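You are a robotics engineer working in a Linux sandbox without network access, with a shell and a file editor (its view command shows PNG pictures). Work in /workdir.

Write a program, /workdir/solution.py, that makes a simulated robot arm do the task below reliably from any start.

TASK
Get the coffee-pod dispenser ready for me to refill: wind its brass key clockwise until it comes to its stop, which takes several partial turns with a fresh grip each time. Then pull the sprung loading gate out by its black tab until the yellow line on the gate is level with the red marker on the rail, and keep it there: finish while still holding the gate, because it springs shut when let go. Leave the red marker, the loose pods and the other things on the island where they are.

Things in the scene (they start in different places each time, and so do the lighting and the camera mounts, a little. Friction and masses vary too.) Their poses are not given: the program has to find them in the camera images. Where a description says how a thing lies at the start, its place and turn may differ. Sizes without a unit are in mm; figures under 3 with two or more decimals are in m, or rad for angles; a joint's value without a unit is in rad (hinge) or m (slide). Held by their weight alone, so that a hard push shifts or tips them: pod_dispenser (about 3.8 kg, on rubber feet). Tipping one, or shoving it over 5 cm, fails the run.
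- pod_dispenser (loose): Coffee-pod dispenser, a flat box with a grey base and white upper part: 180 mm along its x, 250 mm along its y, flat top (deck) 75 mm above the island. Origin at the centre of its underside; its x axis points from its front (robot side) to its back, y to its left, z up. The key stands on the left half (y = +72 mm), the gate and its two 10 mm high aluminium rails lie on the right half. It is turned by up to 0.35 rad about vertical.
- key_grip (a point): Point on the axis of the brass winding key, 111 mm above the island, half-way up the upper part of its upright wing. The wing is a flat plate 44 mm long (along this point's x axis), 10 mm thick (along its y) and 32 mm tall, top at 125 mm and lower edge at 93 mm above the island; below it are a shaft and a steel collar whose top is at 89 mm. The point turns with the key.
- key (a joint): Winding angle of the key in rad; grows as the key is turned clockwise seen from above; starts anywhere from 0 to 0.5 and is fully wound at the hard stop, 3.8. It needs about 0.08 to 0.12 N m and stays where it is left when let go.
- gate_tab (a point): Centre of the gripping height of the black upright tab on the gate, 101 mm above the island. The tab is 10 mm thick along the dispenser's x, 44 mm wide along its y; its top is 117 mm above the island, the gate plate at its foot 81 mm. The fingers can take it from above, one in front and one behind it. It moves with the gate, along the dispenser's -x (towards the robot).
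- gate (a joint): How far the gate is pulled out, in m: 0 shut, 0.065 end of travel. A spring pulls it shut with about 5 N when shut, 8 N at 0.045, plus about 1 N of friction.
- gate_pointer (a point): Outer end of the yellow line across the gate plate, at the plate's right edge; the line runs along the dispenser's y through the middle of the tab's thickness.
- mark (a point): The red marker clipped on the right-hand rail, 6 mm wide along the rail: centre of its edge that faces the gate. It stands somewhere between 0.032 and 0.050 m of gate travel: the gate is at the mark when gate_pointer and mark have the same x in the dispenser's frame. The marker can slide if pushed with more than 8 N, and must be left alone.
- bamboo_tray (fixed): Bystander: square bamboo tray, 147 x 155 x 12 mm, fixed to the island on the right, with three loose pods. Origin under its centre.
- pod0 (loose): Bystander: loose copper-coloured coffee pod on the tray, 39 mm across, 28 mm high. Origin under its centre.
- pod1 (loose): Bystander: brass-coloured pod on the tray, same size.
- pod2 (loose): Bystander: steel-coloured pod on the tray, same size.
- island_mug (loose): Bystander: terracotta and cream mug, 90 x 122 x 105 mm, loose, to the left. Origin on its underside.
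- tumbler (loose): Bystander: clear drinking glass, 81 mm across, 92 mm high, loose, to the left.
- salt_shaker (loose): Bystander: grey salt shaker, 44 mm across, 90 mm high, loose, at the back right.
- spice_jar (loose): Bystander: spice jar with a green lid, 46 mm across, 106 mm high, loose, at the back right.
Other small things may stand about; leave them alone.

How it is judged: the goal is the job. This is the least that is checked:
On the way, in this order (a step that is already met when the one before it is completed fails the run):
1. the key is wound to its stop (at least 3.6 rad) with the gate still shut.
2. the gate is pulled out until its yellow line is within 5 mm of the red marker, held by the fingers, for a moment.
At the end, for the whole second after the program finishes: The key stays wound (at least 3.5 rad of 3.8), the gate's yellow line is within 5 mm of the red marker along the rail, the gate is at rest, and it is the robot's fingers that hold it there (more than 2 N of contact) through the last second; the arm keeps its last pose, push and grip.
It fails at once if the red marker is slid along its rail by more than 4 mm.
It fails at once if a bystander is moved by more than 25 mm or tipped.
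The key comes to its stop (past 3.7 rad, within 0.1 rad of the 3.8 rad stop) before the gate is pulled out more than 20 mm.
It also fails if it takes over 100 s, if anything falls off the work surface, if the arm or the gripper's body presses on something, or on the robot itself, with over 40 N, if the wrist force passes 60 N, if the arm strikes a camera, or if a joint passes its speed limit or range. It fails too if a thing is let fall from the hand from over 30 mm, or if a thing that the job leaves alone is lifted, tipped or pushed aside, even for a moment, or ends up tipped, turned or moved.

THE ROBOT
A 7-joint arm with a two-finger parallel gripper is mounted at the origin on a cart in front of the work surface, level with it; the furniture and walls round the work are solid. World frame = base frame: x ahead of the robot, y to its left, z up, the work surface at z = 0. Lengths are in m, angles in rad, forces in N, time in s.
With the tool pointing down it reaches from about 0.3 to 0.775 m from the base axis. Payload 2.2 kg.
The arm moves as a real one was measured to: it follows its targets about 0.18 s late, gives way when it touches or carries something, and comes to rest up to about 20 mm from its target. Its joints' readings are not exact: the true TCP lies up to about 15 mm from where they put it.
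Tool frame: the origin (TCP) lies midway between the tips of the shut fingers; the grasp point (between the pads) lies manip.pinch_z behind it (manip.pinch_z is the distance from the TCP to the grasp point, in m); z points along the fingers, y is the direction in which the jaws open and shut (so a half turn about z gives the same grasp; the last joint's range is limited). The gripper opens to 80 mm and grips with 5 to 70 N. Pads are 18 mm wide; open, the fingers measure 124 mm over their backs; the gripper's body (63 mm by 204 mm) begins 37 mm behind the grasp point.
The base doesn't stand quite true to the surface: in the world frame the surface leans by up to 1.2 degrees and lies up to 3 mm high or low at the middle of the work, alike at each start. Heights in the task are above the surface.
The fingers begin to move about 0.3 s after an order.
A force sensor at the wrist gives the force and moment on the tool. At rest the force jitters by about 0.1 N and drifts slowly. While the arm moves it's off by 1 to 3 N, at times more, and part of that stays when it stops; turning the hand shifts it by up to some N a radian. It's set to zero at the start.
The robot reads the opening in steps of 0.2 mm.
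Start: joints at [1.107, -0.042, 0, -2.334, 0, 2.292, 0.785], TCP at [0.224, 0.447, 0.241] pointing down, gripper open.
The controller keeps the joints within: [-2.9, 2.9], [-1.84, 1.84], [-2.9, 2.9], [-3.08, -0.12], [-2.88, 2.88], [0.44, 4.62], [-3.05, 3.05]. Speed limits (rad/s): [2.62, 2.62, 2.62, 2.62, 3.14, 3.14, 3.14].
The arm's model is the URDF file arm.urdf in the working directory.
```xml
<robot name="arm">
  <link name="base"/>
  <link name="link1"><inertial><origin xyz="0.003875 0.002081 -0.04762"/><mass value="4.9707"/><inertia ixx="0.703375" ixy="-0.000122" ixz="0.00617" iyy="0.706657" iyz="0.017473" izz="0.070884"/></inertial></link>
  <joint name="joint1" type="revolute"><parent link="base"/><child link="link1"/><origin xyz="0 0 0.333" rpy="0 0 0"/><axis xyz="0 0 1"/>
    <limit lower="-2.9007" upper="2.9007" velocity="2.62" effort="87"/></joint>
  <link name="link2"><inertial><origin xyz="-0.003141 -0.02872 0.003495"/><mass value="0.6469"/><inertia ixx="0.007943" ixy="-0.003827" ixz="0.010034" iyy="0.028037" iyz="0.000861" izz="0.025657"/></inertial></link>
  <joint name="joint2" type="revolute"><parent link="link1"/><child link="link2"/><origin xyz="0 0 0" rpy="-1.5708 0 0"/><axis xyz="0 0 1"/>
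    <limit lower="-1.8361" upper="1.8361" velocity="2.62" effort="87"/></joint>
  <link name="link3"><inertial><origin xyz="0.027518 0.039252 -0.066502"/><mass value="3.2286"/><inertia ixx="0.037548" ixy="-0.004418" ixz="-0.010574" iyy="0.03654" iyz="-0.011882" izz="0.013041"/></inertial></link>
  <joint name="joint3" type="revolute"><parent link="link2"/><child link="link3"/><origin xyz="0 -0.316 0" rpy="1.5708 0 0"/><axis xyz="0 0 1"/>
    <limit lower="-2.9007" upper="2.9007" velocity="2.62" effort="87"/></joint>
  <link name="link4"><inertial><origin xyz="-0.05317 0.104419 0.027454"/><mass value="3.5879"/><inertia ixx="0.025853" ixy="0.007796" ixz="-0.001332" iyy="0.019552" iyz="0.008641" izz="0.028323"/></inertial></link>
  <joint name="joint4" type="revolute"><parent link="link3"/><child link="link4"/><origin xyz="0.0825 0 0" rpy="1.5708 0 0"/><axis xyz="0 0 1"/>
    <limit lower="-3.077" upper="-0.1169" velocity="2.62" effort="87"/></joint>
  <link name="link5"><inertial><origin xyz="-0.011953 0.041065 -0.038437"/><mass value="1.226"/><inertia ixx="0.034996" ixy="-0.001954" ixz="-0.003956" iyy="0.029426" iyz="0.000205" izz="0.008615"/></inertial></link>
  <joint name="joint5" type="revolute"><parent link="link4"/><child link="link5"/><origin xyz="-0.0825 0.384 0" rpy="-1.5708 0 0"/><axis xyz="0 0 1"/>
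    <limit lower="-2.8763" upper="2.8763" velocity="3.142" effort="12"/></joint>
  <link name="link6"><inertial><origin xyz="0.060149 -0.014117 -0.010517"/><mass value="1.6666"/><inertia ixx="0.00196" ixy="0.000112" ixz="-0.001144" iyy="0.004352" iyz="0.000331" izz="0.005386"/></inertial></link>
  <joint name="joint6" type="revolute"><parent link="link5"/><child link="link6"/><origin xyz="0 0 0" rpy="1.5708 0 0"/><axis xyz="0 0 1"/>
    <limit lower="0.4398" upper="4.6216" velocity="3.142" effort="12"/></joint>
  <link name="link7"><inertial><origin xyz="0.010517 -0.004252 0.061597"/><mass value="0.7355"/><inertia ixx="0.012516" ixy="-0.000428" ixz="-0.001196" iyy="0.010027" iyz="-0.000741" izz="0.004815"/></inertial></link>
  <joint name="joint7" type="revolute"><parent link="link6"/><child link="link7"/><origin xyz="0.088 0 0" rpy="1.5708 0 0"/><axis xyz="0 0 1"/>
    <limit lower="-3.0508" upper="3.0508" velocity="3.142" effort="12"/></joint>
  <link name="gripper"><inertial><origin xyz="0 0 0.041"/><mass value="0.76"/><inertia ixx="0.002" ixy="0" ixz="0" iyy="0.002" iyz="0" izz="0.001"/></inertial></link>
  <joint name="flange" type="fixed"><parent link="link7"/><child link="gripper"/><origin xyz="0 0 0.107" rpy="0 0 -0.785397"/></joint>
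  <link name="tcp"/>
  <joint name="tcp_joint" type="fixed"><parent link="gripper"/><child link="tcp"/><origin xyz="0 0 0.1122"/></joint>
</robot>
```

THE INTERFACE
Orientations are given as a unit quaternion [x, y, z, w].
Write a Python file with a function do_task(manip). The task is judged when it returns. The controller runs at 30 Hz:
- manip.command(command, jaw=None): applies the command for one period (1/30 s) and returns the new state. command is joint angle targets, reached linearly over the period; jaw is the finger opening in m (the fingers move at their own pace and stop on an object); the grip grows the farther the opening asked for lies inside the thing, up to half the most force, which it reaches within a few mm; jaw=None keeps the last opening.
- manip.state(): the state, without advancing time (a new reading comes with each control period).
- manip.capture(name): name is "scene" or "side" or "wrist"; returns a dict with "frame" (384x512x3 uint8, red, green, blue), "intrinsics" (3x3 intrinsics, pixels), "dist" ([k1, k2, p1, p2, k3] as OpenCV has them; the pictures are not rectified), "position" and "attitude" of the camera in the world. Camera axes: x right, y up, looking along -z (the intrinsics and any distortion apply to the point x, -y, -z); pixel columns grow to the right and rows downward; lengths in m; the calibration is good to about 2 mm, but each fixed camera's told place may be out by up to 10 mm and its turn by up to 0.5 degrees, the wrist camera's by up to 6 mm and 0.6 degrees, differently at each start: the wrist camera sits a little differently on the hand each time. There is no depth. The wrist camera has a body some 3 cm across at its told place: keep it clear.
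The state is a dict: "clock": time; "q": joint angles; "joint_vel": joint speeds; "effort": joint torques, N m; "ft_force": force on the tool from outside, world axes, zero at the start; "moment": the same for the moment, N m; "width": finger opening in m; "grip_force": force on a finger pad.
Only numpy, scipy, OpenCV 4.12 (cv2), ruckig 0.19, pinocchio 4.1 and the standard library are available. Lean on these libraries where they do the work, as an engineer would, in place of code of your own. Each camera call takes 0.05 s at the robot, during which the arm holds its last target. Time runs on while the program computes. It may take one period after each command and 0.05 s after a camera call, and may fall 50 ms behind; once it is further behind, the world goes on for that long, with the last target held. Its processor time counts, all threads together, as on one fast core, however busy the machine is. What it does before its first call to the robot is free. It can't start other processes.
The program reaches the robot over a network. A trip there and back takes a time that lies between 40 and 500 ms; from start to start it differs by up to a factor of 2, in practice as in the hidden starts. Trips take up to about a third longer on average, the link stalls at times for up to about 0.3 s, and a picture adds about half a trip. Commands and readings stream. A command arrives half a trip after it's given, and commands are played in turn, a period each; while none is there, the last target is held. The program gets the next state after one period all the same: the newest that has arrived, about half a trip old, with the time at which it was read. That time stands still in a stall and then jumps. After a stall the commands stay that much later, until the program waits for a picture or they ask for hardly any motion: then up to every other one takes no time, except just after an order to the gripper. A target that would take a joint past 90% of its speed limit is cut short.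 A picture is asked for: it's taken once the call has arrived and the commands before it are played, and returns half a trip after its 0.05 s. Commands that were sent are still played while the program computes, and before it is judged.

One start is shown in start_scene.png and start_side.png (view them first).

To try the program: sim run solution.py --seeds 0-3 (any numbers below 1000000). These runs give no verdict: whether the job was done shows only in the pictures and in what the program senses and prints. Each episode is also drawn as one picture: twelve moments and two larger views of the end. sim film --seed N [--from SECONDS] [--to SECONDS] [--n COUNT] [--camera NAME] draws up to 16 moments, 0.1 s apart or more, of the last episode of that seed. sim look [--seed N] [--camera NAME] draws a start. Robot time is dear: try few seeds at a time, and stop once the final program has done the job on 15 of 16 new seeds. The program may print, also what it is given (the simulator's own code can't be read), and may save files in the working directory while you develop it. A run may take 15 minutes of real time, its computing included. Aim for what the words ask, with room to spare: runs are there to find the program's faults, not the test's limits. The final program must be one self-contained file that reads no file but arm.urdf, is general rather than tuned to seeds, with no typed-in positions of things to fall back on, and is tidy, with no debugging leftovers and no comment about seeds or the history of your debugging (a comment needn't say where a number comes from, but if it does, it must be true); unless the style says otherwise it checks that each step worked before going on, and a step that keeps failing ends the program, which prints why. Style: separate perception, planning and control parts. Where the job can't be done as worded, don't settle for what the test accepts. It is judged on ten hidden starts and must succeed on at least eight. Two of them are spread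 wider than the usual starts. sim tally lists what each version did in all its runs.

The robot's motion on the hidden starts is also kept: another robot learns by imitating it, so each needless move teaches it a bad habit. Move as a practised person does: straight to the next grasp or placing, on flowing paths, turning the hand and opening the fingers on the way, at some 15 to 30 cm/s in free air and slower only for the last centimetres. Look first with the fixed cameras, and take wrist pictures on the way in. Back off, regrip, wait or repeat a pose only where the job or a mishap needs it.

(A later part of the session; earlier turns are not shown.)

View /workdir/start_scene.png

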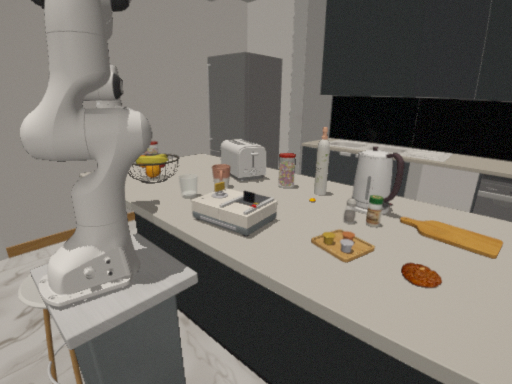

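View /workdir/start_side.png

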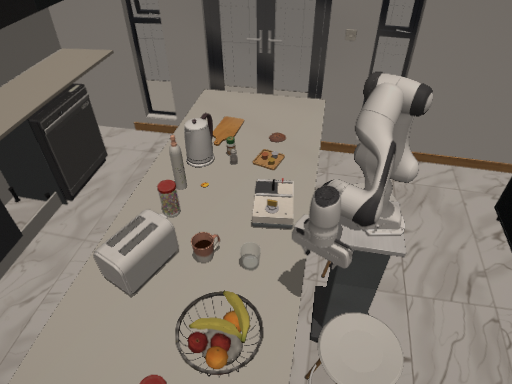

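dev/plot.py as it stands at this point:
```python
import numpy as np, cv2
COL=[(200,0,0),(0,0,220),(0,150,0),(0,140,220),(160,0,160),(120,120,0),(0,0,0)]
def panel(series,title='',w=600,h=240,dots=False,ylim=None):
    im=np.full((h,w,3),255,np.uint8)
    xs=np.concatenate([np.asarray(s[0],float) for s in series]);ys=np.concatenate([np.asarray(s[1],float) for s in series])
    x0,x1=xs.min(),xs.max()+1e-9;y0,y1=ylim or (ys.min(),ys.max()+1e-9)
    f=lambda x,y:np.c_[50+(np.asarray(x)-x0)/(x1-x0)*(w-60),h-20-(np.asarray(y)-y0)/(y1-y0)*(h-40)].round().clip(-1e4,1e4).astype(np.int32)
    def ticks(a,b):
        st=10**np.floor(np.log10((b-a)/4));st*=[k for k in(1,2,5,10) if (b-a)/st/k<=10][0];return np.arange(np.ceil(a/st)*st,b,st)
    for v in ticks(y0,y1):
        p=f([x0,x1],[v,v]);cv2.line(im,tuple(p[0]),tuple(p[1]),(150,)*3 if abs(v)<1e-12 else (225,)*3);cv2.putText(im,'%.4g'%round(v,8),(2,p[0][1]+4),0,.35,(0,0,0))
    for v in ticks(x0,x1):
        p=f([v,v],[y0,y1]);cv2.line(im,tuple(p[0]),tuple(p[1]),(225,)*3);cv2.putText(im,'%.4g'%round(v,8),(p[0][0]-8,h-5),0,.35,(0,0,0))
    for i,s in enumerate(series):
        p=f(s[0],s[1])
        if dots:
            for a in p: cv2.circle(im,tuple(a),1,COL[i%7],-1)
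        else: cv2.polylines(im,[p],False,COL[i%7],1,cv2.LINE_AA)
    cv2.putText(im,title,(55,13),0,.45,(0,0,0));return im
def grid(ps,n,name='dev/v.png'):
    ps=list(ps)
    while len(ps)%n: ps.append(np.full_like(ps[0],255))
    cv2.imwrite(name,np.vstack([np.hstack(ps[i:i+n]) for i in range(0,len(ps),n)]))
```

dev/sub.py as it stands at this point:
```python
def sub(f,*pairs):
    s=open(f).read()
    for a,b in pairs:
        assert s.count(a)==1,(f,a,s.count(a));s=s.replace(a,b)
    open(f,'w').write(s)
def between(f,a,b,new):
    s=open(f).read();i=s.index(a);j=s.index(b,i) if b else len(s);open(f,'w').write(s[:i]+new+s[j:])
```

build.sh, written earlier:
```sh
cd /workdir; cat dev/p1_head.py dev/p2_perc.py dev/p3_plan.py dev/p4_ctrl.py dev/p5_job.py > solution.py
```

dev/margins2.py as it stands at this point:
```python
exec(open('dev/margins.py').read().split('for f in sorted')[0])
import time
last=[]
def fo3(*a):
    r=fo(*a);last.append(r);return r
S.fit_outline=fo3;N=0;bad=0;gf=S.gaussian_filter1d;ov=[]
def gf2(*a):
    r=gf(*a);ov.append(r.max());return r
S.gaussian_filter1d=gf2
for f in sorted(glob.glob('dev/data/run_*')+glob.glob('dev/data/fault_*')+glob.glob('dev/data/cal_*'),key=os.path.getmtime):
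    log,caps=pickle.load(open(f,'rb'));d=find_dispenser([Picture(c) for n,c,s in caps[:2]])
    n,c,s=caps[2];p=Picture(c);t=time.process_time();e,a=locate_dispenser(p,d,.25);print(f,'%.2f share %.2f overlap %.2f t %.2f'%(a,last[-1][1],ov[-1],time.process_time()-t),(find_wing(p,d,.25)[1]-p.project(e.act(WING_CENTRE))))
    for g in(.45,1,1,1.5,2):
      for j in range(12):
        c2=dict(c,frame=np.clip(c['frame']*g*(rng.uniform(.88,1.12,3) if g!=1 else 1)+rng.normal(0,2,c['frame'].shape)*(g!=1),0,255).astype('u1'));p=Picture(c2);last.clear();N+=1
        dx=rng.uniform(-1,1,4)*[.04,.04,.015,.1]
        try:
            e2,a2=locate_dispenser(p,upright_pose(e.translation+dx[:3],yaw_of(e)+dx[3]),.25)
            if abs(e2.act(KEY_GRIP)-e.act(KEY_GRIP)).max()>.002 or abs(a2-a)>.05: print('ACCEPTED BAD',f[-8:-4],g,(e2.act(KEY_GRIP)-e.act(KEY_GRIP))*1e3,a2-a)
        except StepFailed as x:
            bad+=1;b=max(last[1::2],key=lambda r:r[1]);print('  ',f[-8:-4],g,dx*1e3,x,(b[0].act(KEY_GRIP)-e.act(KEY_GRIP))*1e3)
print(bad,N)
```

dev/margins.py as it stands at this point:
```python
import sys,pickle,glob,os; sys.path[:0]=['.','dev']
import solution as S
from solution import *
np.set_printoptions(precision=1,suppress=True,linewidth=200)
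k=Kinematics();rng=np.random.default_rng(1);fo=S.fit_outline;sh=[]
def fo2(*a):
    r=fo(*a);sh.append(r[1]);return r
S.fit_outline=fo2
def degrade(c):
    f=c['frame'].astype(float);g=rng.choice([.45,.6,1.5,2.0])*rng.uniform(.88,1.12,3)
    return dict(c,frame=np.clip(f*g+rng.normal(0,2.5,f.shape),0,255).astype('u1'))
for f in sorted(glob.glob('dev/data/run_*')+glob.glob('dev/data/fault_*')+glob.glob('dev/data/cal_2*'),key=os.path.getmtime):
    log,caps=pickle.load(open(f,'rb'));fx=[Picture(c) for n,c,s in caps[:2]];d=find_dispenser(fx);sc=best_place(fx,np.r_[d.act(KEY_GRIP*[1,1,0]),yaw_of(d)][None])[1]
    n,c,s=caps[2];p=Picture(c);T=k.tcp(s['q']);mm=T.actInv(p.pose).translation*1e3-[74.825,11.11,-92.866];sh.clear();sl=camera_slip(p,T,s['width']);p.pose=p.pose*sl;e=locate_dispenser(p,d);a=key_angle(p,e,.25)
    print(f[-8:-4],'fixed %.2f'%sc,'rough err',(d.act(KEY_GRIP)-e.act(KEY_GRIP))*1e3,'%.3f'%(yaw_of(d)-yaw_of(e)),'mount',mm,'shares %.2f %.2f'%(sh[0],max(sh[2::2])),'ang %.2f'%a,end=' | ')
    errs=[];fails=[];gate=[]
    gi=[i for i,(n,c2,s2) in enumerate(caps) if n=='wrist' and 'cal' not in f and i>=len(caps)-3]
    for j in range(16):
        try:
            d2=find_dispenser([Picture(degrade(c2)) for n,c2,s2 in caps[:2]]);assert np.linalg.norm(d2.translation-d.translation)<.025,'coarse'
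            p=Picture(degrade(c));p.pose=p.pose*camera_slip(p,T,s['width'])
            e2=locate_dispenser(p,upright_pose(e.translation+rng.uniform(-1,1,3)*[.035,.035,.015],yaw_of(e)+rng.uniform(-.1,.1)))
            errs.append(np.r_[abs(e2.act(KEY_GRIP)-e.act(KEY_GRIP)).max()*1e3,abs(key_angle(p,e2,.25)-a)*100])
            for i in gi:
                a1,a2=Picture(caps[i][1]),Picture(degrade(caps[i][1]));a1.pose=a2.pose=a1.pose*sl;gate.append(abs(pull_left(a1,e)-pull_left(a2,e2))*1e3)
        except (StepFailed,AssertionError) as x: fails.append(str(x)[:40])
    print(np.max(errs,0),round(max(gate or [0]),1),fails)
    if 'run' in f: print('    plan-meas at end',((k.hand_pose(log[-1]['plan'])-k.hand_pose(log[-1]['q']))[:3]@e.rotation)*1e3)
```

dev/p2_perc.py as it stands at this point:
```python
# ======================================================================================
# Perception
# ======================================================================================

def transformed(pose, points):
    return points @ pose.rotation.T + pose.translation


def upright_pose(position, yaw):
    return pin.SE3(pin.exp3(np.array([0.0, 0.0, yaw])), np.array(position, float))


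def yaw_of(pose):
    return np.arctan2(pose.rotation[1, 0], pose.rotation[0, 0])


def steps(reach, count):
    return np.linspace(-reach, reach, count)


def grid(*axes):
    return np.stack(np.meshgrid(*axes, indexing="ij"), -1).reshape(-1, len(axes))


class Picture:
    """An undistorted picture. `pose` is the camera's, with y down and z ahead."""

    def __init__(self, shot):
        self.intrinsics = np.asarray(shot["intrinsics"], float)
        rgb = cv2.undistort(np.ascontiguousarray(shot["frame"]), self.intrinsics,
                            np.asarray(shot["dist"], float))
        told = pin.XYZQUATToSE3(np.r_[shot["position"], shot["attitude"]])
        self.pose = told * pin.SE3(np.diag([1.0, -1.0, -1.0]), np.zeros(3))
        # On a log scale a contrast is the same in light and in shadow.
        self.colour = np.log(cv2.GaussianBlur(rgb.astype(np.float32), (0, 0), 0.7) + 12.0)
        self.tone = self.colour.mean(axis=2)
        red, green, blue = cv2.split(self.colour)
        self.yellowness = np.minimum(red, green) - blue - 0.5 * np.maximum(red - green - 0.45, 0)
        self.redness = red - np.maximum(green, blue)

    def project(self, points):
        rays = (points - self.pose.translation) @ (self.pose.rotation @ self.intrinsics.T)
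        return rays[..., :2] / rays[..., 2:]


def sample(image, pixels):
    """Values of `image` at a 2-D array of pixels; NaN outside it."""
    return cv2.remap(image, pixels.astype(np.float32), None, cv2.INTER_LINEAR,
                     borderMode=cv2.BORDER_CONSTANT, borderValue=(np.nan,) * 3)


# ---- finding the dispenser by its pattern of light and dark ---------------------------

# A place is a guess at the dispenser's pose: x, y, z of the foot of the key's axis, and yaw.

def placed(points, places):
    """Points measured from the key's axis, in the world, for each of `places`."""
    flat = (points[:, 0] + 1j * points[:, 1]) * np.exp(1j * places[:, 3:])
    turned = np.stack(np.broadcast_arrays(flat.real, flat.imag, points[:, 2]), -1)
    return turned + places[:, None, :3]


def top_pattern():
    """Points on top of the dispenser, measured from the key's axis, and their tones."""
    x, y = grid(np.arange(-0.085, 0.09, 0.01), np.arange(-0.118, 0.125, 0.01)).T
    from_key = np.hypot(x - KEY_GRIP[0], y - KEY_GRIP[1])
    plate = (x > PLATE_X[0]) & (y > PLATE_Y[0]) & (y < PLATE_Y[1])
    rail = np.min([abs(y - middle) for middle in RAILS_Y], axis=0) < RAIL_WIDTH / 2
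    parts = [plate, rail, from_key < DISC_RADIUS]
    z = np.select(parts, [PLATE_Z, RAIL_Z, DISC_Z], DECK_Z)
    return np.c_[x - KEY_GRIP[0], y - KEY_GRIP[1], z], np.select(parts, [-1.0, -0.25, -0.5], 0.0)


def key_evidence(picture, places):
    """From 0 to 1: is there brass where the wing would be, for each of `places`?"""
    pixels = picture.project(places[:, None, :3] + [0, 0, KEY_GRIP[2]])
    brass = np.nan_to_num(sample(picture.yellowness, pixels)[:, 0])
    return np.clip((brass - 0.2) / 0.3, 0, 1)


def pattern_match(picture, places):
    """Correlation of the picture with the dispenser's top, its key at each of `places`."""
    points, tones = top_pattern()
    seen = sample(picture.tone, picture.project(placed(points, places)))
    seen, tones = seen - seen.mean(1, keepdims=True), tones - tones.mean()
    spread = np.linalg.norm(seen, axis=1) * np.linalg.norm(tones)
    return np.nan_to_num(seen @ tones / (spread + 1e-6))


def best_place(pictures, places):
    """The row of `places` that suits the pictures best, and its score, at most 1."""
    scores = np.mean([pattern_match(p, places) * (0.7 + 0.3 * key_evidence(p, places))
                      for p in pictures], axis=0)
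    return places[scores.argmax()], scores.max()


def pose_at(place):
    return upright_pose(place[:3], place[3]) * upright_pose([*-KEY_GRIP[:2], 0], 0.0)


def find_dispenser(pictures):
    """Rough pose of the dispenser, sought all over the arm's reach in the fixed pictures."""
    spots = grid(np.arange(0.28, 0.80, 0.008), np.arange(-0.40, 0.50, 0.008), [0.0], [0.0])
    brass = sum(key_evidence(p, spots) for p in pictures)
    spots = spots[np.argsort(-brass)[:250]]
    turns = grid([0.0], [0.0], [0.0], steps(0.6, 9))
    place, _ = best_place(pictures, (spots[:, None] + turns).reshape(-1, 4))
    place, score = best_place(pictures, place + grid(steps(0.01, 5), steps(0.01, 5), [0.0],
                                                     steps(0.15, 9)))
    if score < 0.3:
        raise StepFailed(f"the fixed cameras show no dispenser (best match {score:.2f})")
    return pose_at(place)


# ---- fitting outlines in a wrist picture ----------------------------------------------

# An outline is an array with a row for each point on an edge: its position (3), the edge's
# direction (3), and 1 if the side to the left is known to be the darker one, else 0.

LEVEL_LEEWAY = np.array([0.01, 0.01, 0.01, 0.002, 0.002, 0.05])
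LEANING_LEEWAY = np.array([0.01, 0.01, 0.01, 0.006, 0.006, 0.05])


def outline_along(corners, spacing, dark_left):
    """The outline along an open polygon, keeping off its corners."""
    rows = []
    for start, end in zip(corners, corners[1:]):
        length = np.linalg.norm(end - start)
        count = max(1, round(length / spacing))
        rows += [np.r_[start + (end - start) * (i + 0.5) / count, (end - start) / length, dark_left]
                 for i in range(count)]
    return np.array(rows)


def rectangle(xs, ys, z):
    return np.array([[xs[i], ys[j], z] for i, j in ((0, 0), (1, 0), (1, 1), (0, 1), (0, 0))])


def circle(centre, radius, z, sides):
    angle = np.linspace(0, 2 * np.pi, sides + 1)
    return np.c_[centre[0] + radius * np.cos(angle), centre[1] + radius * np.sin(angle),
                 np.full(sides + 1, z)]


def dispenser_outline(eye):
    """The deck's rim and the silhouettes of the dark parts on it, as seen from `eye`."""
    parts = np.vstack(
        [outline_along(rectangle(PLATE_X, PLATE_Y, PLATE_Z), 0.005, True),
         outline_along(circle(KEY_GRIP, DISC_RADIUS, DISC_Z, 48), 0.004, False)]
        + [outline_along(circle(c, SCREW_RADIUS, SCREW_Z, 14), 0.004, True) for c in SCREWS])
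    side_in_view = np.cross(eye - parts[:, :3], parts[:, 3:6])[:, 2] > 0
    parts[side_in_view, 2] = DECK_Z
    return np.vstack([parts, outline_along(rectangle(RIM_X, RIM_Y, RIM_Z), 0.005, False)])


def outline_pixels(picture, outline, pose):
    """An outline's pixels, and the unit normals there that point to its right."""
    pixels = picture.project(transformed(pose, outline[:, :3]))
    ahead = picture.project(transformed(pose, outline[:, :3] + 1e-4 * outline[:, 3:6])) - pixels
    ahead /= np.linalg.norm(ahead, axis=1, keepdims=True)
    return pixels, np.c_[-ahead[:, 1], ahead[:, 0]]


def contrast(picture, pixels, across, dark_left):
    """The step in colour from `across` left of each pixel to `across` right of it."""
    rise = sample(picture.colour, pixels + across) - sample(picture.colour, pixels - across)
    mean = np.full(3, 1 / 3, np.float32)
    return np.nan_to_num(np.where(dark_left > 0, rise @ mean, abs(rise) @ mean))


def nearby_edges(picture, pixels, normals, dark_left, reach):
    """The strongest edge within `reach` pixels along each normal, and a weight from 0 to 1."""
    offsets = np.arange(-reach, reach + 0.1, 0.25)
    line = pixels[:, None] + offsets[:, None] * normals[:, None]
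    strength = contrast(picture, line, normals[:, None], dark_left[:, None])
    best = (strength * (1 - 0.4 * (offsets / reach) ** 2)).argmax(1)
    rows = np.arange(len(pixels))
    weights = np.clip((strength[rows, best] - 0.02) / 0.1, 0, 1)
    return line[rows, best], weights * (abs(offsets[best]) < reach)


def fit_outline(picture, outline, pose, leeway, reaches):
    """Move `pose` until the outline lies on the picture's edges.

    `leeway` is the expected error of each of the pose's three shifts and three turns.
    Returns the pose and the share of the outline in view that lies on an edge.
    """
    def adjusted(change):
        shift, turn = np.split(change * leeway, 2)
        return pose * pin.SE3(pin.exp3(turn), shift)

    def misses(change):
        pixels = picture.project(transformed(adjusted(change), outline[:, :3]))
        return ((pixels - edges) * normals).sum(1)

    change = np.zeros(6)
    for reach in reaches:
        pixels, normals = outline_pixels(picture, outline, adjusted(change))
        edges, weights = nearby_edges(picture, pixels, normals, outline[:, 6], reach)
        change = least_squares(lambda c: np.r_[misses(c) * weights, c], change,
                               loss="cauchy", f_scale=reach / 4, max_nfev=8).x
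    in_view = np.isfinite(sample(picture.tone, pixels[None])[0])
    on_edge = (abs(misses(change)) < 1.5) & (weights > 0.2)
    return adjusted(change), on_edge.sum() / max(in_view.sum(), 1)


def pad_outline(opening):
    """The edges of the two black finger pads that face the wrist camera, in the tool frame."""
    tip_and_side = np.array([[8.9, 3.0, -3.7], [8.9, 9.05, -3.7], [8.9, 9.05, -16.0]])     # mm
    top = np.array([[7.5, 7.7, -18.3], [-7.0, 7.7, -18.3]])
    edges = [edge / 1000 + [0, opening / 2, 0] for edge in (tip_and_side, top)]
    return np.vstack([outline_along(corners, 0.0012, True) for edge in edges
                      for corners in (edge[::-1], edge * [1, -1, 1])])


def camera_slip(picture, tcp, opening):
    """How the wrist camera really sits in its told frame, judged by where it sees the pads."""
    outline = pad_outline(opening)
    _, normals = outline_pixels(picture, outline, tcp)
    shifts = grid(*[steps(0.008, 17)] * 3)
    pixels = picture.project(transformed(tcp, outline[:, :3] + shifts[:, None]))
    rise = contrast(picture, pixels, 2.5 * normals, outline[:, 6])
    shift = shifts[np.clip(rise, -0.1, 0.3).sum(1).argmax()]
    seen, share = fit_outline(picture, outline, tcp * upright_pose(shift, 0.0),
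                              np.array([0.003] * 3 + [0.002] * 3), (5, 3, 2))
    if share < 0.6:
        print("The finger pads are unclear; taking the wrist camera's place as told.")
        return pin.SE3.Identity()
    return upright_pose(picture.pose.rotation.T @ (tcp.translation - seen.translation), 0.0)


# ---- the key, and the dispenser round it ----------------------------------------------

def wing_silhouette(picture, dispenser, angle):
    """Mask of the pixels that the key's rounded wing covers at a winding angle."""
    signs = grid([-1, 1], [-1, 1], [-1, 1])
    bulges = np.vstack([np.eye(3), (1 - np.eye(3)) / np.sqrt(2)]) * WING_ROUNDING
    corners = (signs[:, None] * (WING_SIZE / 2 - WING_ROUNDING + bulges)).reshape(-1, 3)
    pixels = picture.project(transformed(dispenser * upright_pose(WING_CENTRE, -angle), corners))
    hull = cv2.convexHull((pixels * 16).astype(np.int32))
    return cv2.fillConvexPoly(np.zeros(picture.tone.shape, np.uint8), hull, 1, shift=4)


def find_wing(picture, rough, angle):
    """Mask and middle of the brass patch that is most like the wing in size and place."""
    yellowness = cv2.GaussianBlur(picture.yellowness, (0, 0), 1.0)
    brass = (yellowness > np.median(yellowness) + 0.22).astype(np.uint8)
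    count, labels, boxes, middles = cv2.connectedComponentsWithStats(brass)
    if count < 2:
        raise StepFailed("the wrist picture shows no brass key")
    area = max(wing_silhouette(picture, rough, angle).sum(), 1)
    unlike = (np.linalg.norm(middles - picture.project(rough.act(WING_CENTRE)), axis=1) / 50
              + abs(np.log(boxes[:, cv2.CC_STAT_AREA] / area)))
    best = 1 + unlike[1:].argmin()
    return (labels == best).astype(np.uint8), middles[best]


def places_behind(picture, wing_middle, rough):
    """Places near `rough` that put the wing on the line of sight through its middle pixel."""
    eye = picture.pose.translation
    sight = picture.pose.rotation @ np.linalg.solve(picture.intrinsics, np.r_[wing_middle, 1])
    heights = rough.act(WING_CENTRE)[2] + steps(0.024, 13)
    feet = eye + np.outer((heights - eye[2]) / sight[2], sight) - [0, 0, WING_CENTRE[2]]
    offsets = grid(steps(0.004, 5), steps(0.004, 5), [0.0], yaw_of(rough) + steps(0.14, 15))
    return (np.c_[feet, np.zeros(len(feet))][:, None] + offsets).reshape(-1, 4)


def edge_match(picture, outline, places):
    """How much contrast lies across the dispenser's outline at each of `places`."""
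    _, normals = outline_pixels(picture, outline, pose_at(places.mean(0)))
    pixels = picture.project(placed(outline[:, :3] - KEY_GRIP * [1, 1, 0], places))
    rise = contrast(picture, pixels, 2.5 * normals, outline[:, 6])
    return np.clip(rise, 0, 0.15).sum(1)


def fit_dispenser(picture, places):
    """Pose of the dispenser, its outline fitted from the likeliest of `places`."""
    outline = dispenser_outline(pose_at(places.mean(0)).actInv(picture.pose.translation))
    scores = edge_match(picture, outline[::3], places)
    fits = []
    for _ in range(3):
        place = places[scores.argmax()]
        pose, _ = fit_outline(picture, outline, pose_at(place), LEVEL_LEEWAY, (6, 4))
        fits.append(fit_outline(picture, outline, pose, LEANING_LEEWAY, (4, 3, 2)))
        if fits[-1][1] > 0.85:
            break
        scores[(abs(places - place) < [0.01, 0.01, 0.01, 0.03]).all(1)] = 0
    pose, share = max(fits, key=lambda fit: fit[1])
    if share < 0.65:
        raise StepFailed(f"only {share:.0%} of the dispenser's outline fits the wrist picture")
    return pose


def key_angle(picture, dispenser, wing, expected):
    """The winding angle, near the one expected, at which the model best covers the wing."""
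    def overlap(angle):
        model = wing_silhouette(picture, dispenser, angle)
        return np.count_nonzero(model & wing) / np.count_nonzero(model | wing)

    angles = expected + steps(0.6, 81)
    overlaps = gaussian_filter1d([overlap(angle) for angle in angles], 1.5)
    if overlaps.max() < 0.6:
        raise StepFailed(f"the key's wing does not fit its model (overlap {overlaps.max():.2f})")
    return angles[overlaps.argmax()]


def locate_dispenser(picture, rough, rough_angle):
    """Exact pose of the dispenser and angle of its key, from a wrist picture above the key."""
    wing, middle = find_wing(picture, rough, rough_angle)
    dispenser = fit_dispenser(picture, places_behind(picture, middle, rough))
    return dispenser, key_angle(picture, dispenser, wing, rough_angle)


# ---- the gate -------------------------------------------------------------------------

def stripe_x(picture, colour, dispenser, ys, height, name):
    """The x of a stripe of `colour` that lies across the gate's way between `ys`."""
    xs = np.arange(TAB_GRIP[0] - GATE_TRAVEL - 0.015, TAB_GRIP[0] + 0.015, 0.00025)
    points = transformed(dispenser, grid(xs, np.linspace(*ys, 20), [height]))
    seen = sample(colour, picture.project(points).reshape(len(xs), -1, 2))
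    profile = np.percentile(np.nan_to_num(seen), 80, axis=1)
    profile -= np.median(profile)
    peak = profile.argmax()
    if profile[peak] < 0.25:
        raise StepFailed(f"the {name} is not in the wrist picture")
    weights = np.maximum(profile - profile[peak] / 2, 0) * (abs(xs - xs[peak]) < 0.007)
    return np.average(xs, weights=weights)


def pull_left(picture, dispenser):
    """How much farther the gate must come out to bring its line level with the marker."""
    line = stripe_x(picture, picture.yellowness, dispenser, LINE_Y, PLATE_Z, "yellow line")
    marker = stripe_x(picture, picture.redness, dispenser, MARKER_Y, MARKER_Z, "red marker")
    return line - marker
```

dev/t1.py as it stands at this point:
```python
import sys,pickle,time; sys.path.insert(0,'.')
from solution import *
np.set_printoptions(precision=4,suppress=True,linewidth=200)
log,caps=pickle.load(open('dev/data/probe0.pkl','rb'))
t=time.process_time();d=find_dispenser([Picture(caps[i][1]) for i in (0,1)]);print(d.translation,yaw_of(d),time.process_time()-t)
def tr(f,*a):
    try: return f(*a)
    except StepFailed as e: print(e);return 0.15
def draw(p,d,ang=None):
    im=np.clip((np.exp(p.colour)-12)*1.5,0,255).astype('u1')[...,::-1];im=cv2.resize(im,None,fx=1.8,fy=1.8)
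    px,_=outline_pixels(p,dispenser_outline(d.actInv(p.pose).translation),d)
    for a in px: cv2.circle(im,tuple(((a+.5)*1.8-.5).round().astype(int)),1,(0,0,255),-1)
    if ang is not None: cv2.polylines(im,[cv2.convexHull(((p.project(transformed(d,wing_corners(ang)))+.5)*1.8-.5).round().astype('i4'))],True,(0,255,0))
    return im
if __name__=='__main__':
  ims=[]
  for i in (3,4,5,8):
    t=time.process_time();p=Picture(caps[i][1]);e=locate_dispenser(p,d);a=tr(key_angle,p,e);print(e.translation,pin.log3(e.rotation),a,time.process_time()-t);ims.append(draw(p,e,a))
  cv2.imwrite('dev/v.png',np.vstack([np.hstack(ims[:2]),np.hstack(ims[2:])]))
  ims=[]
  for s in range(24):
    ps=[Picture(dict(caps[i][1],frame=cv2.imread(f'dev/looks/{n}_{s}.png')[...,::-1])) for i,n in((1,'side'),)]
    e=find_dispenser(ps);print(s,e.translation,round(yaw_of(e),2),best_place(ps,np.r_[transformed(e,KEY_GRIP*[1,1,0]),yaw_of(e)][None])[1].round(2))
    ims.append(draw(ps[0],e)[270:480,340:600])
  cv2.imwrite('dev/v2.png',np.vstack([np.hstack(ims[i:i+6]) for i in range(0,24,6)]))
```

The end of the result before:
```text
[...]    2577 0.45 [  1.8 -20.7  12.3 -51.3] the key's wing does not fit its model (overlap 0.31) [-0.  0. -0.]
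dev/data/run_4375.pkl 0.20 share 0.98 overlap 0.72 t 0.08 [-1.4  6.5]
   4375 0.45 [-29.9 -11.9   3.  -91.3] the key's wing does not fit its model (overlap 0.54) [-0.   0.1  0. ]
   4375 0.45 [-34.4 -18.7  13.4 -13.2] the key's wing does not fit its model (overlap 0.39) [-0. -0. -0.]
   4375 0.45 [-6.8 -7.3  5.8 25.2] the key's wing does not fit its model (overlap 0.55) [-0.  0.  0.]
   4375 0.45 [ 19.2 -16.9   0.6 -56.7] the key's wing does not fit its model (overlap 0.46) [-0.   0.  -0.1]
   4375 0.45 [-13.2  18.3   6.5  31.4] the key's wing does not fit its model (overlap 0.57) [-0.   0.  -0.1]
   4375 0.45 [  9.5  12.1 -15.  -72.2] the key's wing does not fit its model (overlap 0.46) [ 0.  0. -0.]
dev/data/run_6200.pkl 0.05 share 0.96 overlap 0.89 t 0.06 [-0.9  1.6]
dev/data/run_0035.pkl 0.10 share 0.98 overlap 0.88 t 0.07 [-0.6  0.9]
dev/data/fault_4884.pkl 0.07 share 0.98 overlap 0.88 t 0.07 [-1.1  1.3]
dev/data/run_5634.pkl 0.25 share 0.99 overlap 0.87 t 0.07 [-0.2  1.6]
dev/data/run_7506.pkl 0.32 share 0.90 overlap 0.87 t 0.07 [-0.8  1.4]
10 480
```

```bash
cd /workdir; cat > dev/wingv.py <<'E'
exec(open('dev/margins.py').read().split('for f in sorted')[0])
from plot import grid as pg
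rows=[[],[],[]]
for f in sorted(glob.glob('dev/data/run_*')+glob.glob('dev/data/cal_2*'),key=os.path.getmtime):
    log,caps=pickle.load(open(f,'rb'));d=find_dispenser([Picture(c) for n,c,s in caps[:2]]);p=Picture(caps[2][1]);e,a=locate_dispenser(p,d,.25);w,m=find_wing(p,d,.25)
    x,y=m.astype(int);cr=lambda im:cv2.resize(im[y-70:y+70,x-50:x+50],None,fx=3,fy=3,interpolation=cv2.INTER_NEAREST)
    rows[0].append(cr(np.clip((np.exp(p.colour)-12)*2,0,255).astype('u1')[...,::-1]));rows[1].append(cr(cv2.applyColorMap(np.clip(p.yellowness*255,0,255).astype('u1'),cv2.COLORMAP_JET)));rows[2].append(cr(np.dstack([w*0,w*255,wing_silhouette(p,e,a)*255])))
    print(np.median(p.yellowness).round(2),np.percentile(p.yellowness[wing_silhouette(p,e,a)>0],[10,25,50,90]).round(2).tolist())
pg(sum(rows,[]),len(rows[0]))
E
python3 dev/wingv.py
```

View /workdir/dev/v.png

```text
0.06 [0.2, 0.31, 0.36, 0.47]
0.1 [0.21, 0.31, 0.41, 0.47]
0.04 [0.26, 0.39, 0.43, 0.46]
0.04 [0.19, 0.47, 0.52, 0.55]
0.06 [0.22, 0.5, 0.52, 0.56]
0.09 [0.22, 0.49, 0.53, 0.55]
```

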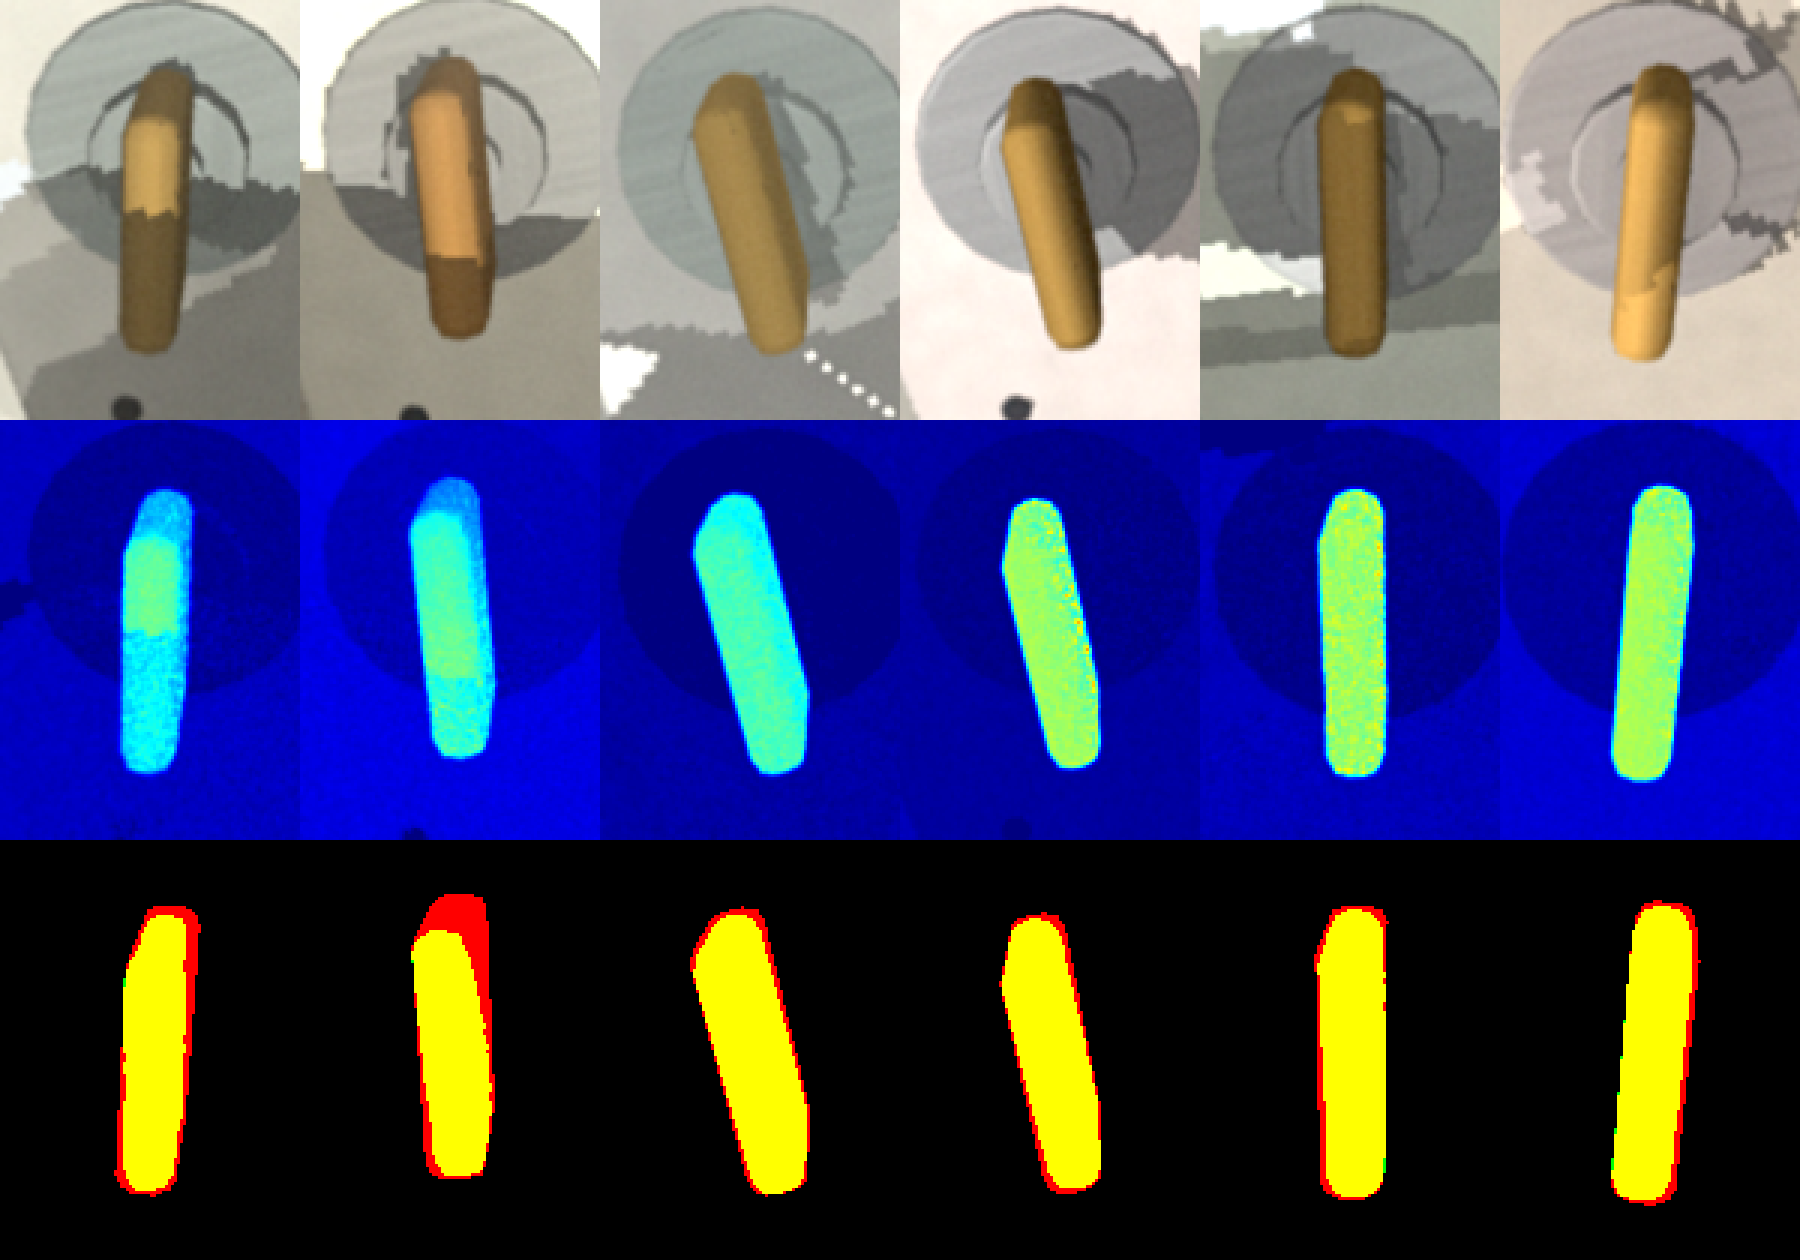

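```bash
cd /workdir; python3 - <<'E'
import sys;sys.path.insert(0,'dev')
from sub import *
f='dev/p2_perc.py'
sub(f,("""    yellowness = cv2.GaussianBlur(picture.yellowness, (0, 0), 1.0)
    brass = (yellowness > np.median(yellowness) + 0.22).astype(np.uint8)
""","""    warmth = cv2.GaussianBlur(picture.colour[..., 0] - picture.colour[..., 2], (0, 0), 1.0)
    brass = (warmth > np.median(warmth) + 0.22).astype(np.uint8)
"""),("np.minimum(red, green) - blue - 0.5 * np.maximum(red - green - 0.45, 0)","np.minimum(red, green) - blue"),("profile[peak] < 0.25","profile[peak] < 0.15"),("overlaps.max() < 0.6","overlaps.max() < 0.5"))
E
sh dev/build.sh; export OMP_NUM_THREADS=1 OPENBLAS_NUM_THREADS=1; python3 dev/margins2.py
cat > dev/margins3.py <<'E'
exec(open('dev/margins.py').read().split('for f in sorted')[0])
runs=[pickle.load(open(f,'rb')) for f in sorted(glob.glob('dev/data/run_*'))]
for log,caps in runs:
    e=pin.SE3(log[0]['disp']);sl=pin.SE3(log[0]['slip']);d=find_dispenser([Picture(c) for n,c,s in caps[:2]]);out=[];co=[]
    for j in range(10):
        co.append(np.linalg.norm(find_dispenser([Picture(degrade(c)) for n,c,s in caps[:2]]).translation-d.translation))
        r=[]
        for n,c,s in caps[3:5]:
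            p=Picture(degrade(c) if j else c);p.pose=p.pose*sl;r.append(pull_left(p,e)*1e3)
        out.append(r)
    print(out[0],np.ptp(out,axis=0),'coarse',round(max(co)*1e3,1))
caps=runs[0][1];r=[]
for s in range(24):
    ps=[Picture(dict(caps[i][1],frame=cv2.imread(f'dev/looks/{n}_{s}.png')[...,::-1])) for i,n in((0,'side'),(1,'scene'))]
    o=[]
    for p in ps:
        e=find_dispenser([p]);o.append(e.translation[:2]*1e3)
    r.append(np.linalg.norm(o[0]-o[1]))
print('side vs scene alone (borrowed calibration), mm',np.round(r))
E
python3 dev/margins3.py
```

```text
dev/data/cal_0035.pkl 0.09 share 0.99 overlap 0.91 t 0.07 [-0.6  1.1]
dev/data/cal_2577.pkl 0.32 share 0.98 overlap 0.87 t 0.07 [-1.3  2. ]
dev/data/run_4375.pkl 0.18 share 0.99 overlap 0.88 t 0.07 [-1.   2.2]
dev/data/run_6200.pkl 0.05 share 0.96 overlap 0.92 t 0.07 [-0.9  1.5]
dev/data/run_0035.pkl 0.09 share 0.98 overlap 0.90 t 0.07 [-0.5  1.1]
dev/data/fault_4884.pkl 0.05 share 0.98 overlap 0.92 t 0.08 [-1.2  1.4]
dev/data/run_5634.pkl 0.23 share 0.99 overlap 0.91 t 0.07 [-0.3  1.6]
dev/data/run_7506.pkl 0.32 share 0.92 overlap 0.88 t 0.07 [-0.8  1.6]
0 480
[np.float64(47.26222364139126), np.float64(1.087630783809579)] [0.3 0.1] coarse 8.3
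[np.float64(39.84764751092988), np.float64(-0.315358464961564)] [0.1 0.1] coarse 5.0
[np.float64(48.33980992960317), np.float64(1.8010590679022263)] [0.4 0.1] coarse 8.3
[np.float64(48.876122872459156), np.float64(0.6102639062732645)] [0.4 0.2] coarse 2.5
[np.float64(46.54745278689648), np.float64(0.47587503626465855)] [0.4 0.1] coarse 4.2
side vs scene alone (borrowed calibration), mm [ 25.  55.  49.  54.  22. 398.  84. 347.  82.  67.  57. 451.  21.  49.  78.  31.  65.  72. 104.  83.  56.  35.  55. 440.]
```

```bash
cd /workdir; python3 - <<'E'
import sys;sys.path.insert(0,'dev')
from sub import *
f='dev/p2_perc.py'
between(f,'def top_pattern','# ---- fitting outlines','''def pose_at(place):
    return upright_pose(place[:3], place[3]) * upright_pose([*-KEY_GRIP[:2], 0], 0.0)


def top_pattern(spacing):
    """Points on top of the dispenser, measured from the key's axis, and their tones."""
    x, y = grid(*(np.arange(low + 0.006, high, spacing) for low, high in (RIM_X, RIM_Y))).T
    from_key = np.hypot(x - KEY_GRIP[0], y - KEY_GRIP[1])
    plate = (x > PLATE_X[0]) & (y > PLATE_Y[0]) & (y < PLATE_Y[1])
    rail = np.min([abs(y - middle) for middle in RAILS_Y], axis=0) < RAIL_WIDTH / 2
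    parts = [plate, rail, from_key < DISC_RADIUS]
    z = np.select(parts, [PLATE_Z, RAIL_Z, DISC_Z], DECK_Z)
    return np.c_[x - KEY_GRIP[0], y - KEY_GRIP[1], z], np.select(parts, [-1.0, -0.25, -0.5], 0.0)


def key_evidence(picture, places):
    """From 0 to 1: is there brass where the wing would be, for each of `places`?"""
    pixels = picture.project(places[:, None, :3] + [0, 0, KEY_GRIP[2]])
    brass = np.nan_to_num(sample(picture.yellowness, pixels)[:, 0])
    return np.clip((brass - np.median(picture.yellowness) - 0.15) / 0.3, 0, 1)


def pattern_match(picture, places, spacing):
    """Correlation of the picture with the dispenser's top at each of `places`."""
    points, tones = top_pattern(spacing)
    seen = sample(picture.tone, picture.project(placed(points, places)))
    seen, tones = seen - seen.mean(1, keepdims=True), tones - tones.mean()
    spread = np.linalg.norm(seen, axis=1) * np.linalg.norm(tones)
    return np.nan_to_num(seen @ tones / (spread + 1e-6))


def best_place(pictures, places, spacing):
    """The one of `places` that suits the pictures best, and its score, at most 1."""
    scores = np.mean([pattern_match(p, places, spacing) * (0.7 + 0.3 * key_evidence(p, places))
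                      for p in pictures], axis=0)
    return places[scores.argmax()], scores.max()


def find_dispenser(pictures):
    """Rough pose of the dispenser, sought all over the arm's reach in the fixed pictures."""
    spots = grid(np.arange(0.28, 0.80, 0.012), np.arange(-0.40, 0.50, 0.012), [0.0], [0.0])
    spots = spots[sum(key_evidence(p, spots) for p in pictures) > 0]
    if not len(spots):
        raise StepFailed("the fixed cameras show no brass key")
    turns = grid([0.0], [0.0], [0.0], steps(0.45, 7))
    place, _ = best_place(pictures, (spots[:, None] + turns).reshape(-1, 4), 0.021)
    nearby = grid(steps(0.015, 7), steps(0.015, 7), [0.0], steps(0.18, 13))
    place, score = best_place(pictures, place + nearby, 0.01)
    if score < 0.25:
        raise StepFailed(f"the fixed cameras show no dispenser (best match {score:.2f})")
    return pose_at(place)


''')
E
sh dev/build.sh; export OMP_NUM_THREADS=1 OPENBLAS_NUM_THREADS=1
cat > dev/margins4.py <<'E'
exec(open('dev/margins.py').read().split('for f in sorted')[0])
import time
from scipy.spatial.transform import Rotation as R
bp=S.best_place;info=[]
def bp2(p,pl,s):
    r=bp(p,pl,s);info.append((len(pl),r[1]));return r
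S.best_place=bp2
def ball(r):
    v=rng.normal(size=3);return v/np.linalg.norm(v)*r
def off(c): return dict(c,position=c['position']+ball(.01),attitude=(R.from_rotvec(ball(.009))*R.from_quat(c['attitude'])).as_quat())
for f in sorted(glob.glob('dev/data/run_*')+glob.glob('dev/data/fault_*')+glob.glob('dev/data/cal_2*')):
    log,caps=pickle.load(open(f,'rb'));info.clear();t=time.process_time();d=find_dispenser([Picture(c) for n,c,s in caps[:2]]);t=time.process_time()-t;e,a=locate_dispenser(Picture(caps[2][1]),d,.25);i0=list(info);o=[]
    for j in range(20):
        d2=find_dispenser([Picture(off(degrade(c) if j%2 else c)) for n,c,s in caps[:2]]);o.append([np.linalg.norm((d2.act(KEY_GRIP)-e.act(KEY_GRIP))[:2])*1e3,abs(yaw_of(d2)-yaw_of(e))*1e3,-info[-1][1]*100,info[-2][0]])
    print(f[-8:-4],i0[0][0],'%.2f t%.2f'%(i0[1][1],t),(d.act(KEY_GRIP)-e.act(KEY_GRIP))*1e3,round(yaw_of(d)-yaw_of(e),3),'worst',np.max(o,0))
r=[]
for s in range(24):
    ps=[Picture(dict(caps[i][1],frame=cv2.imread(f'dev/looks/{n}_{s}.png')[...,::-1])) for i,n in((0,'side'),(1,'scene'))]
    a=find_dispenser(ps[:1])
    try: r.append(np.linalg.norm(find_dispenser(ps).translation-a.translation)*1e3)
    except StepFailed: r.append(-1)
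print(np.round(r))
E
python3 dev/margins4.py
```

```text
2577 2443 0.63 t0.13 [ 0.5 -5.5 -7.2] -0.015 worst [  31.8  224.6  -38.5 3850. ]
4884 1932 0.65 t0.08 [-14.6   1.9  -7.1] 0.03 worst [  44.3  359.7  -40.9 2926. ]
0035 2079 0.58 t0.09 [ 7.8  6.9 -3.1] 0.001 worst [ 518.6  961.5  -45.4 3941. ]
4375 2422 0.82 t0.10 [-13.6  -3.9  -5.3] 0.041 worst [  30.2   70.8  -51.4 6041. ]
5634 2072 0.70 t0.08 [-16.    7.6  -3.7] 0.004 worst [  96.8   94.   -48.  2702. ]
6200 2632 0.62 t0.08 [-16.6   6.4  -5.6] -0.015 worst [ 433.5   75.2  -36.9 4025. ]
7506 2170 0.65 t0.07 [-11.   19.   -9.6] 0.002 worst [ 392.9  572.2  -43.3 4361. ]
[  6.  10.   7.  10.   4. 410.   5.   3.  50.   5.  18.   5.   4.   2.   9.   2.  10.   7.   2.   8.  48.   0.  11.   5.]
```

```bash
cd /workdir; for s in $(seq 24 47); do f=$(sim look --seed $s --camera side | sed 's/picture: //'); mv $f dev/looks/side_$s.png; done
cat > dev/margins5.py <<'E'
exec(open('dev/margins.py').read().split('for f in sorted')[0])
caps=pickle.load(open('dev/data/run_4375.pkl','rb'))[1]
def two(p):
    spots = grid(np.arange(0.28, 0.80, 0.012), np.arange(-0.40, 0.50, 0.012), [0.0], [0.0]);spots=spots[key_evidence(p,spots)>0]
    pl=(spots[:,None]+grid([0.],[0.],[0.],steps(.45,7))).reshape(-1,4);near=grid(steps(0.015, 7), steps(0.015, 7), [0.0], steps(0.18, 13))
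    a,sa=best_place([p],pl,.021);a2,sa2=best_place([p],a+near,.01);far=pl[np.linalg.norm(pl[:,:2]-a[:2],axis=1)>.07]
    b,sb=best_place([p],far,.021);return a2,sa,sa2,sb,best_place([p],b+near,.01)[1]
np.set_printoptions(precision=2)
for i,n,N in((0,'side',48),(1,'scene',24)):
    R=[];P=[];dv=[]
    for s in range(N):
        c=dict(caps[i][1],frame=cv2.imread(f'dev/looks/{n}_{s}.png')[...,::-1]);r=two(Picture(c));R.append(r[1:]);P.append(pose_at(r[0]).translation[:2].tolist()+[r[0][3]])
        for j in range(3):
            try:r2=two(Picture(degrade(c)));dv.append([np.linalg.norm(r2[0][:2]-r[0][:2]),r2[2]])
            except ValueError: dv.append([9,0])
    R=np.array(R);dv=np.array(dv);print(n,'min',R.min(0),'max',R.max(0),'min gap',(R[:,0]-R[:,2]).min(),np.min(P,0),np.max(P,0),'degraded wrong',dv[dv[:,0]>.03].tolist(),len(dv))
E
python3 dev/margins5.py
```

```text
side min [0.67 0.67 0.35 0.32] max [0.9  0.89 0.72 0.74] min gap 0.06487634265645636 [ 0.43 -0.16 -0.39] [0.68 0.19 0.36] degraded wrong [] 144
scene min [0.42 0.43 0.28 0.29] max [0.83 0.85 0.55 0.73] min gap 0.011033166255425997 [ 0.39 -0.33 -0.36] [0.69 0.3  0.63] degraded wrong [[0.13897481786280574, 0.5403138200339487], [0.4440585546974637, 0.5630460275829258], [0.24828411145298868, 0.4796987927762074], [0.09308598175880199, 0.41936553264367715], [0.418971359403003, 0.2848700925185383]] 72
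```

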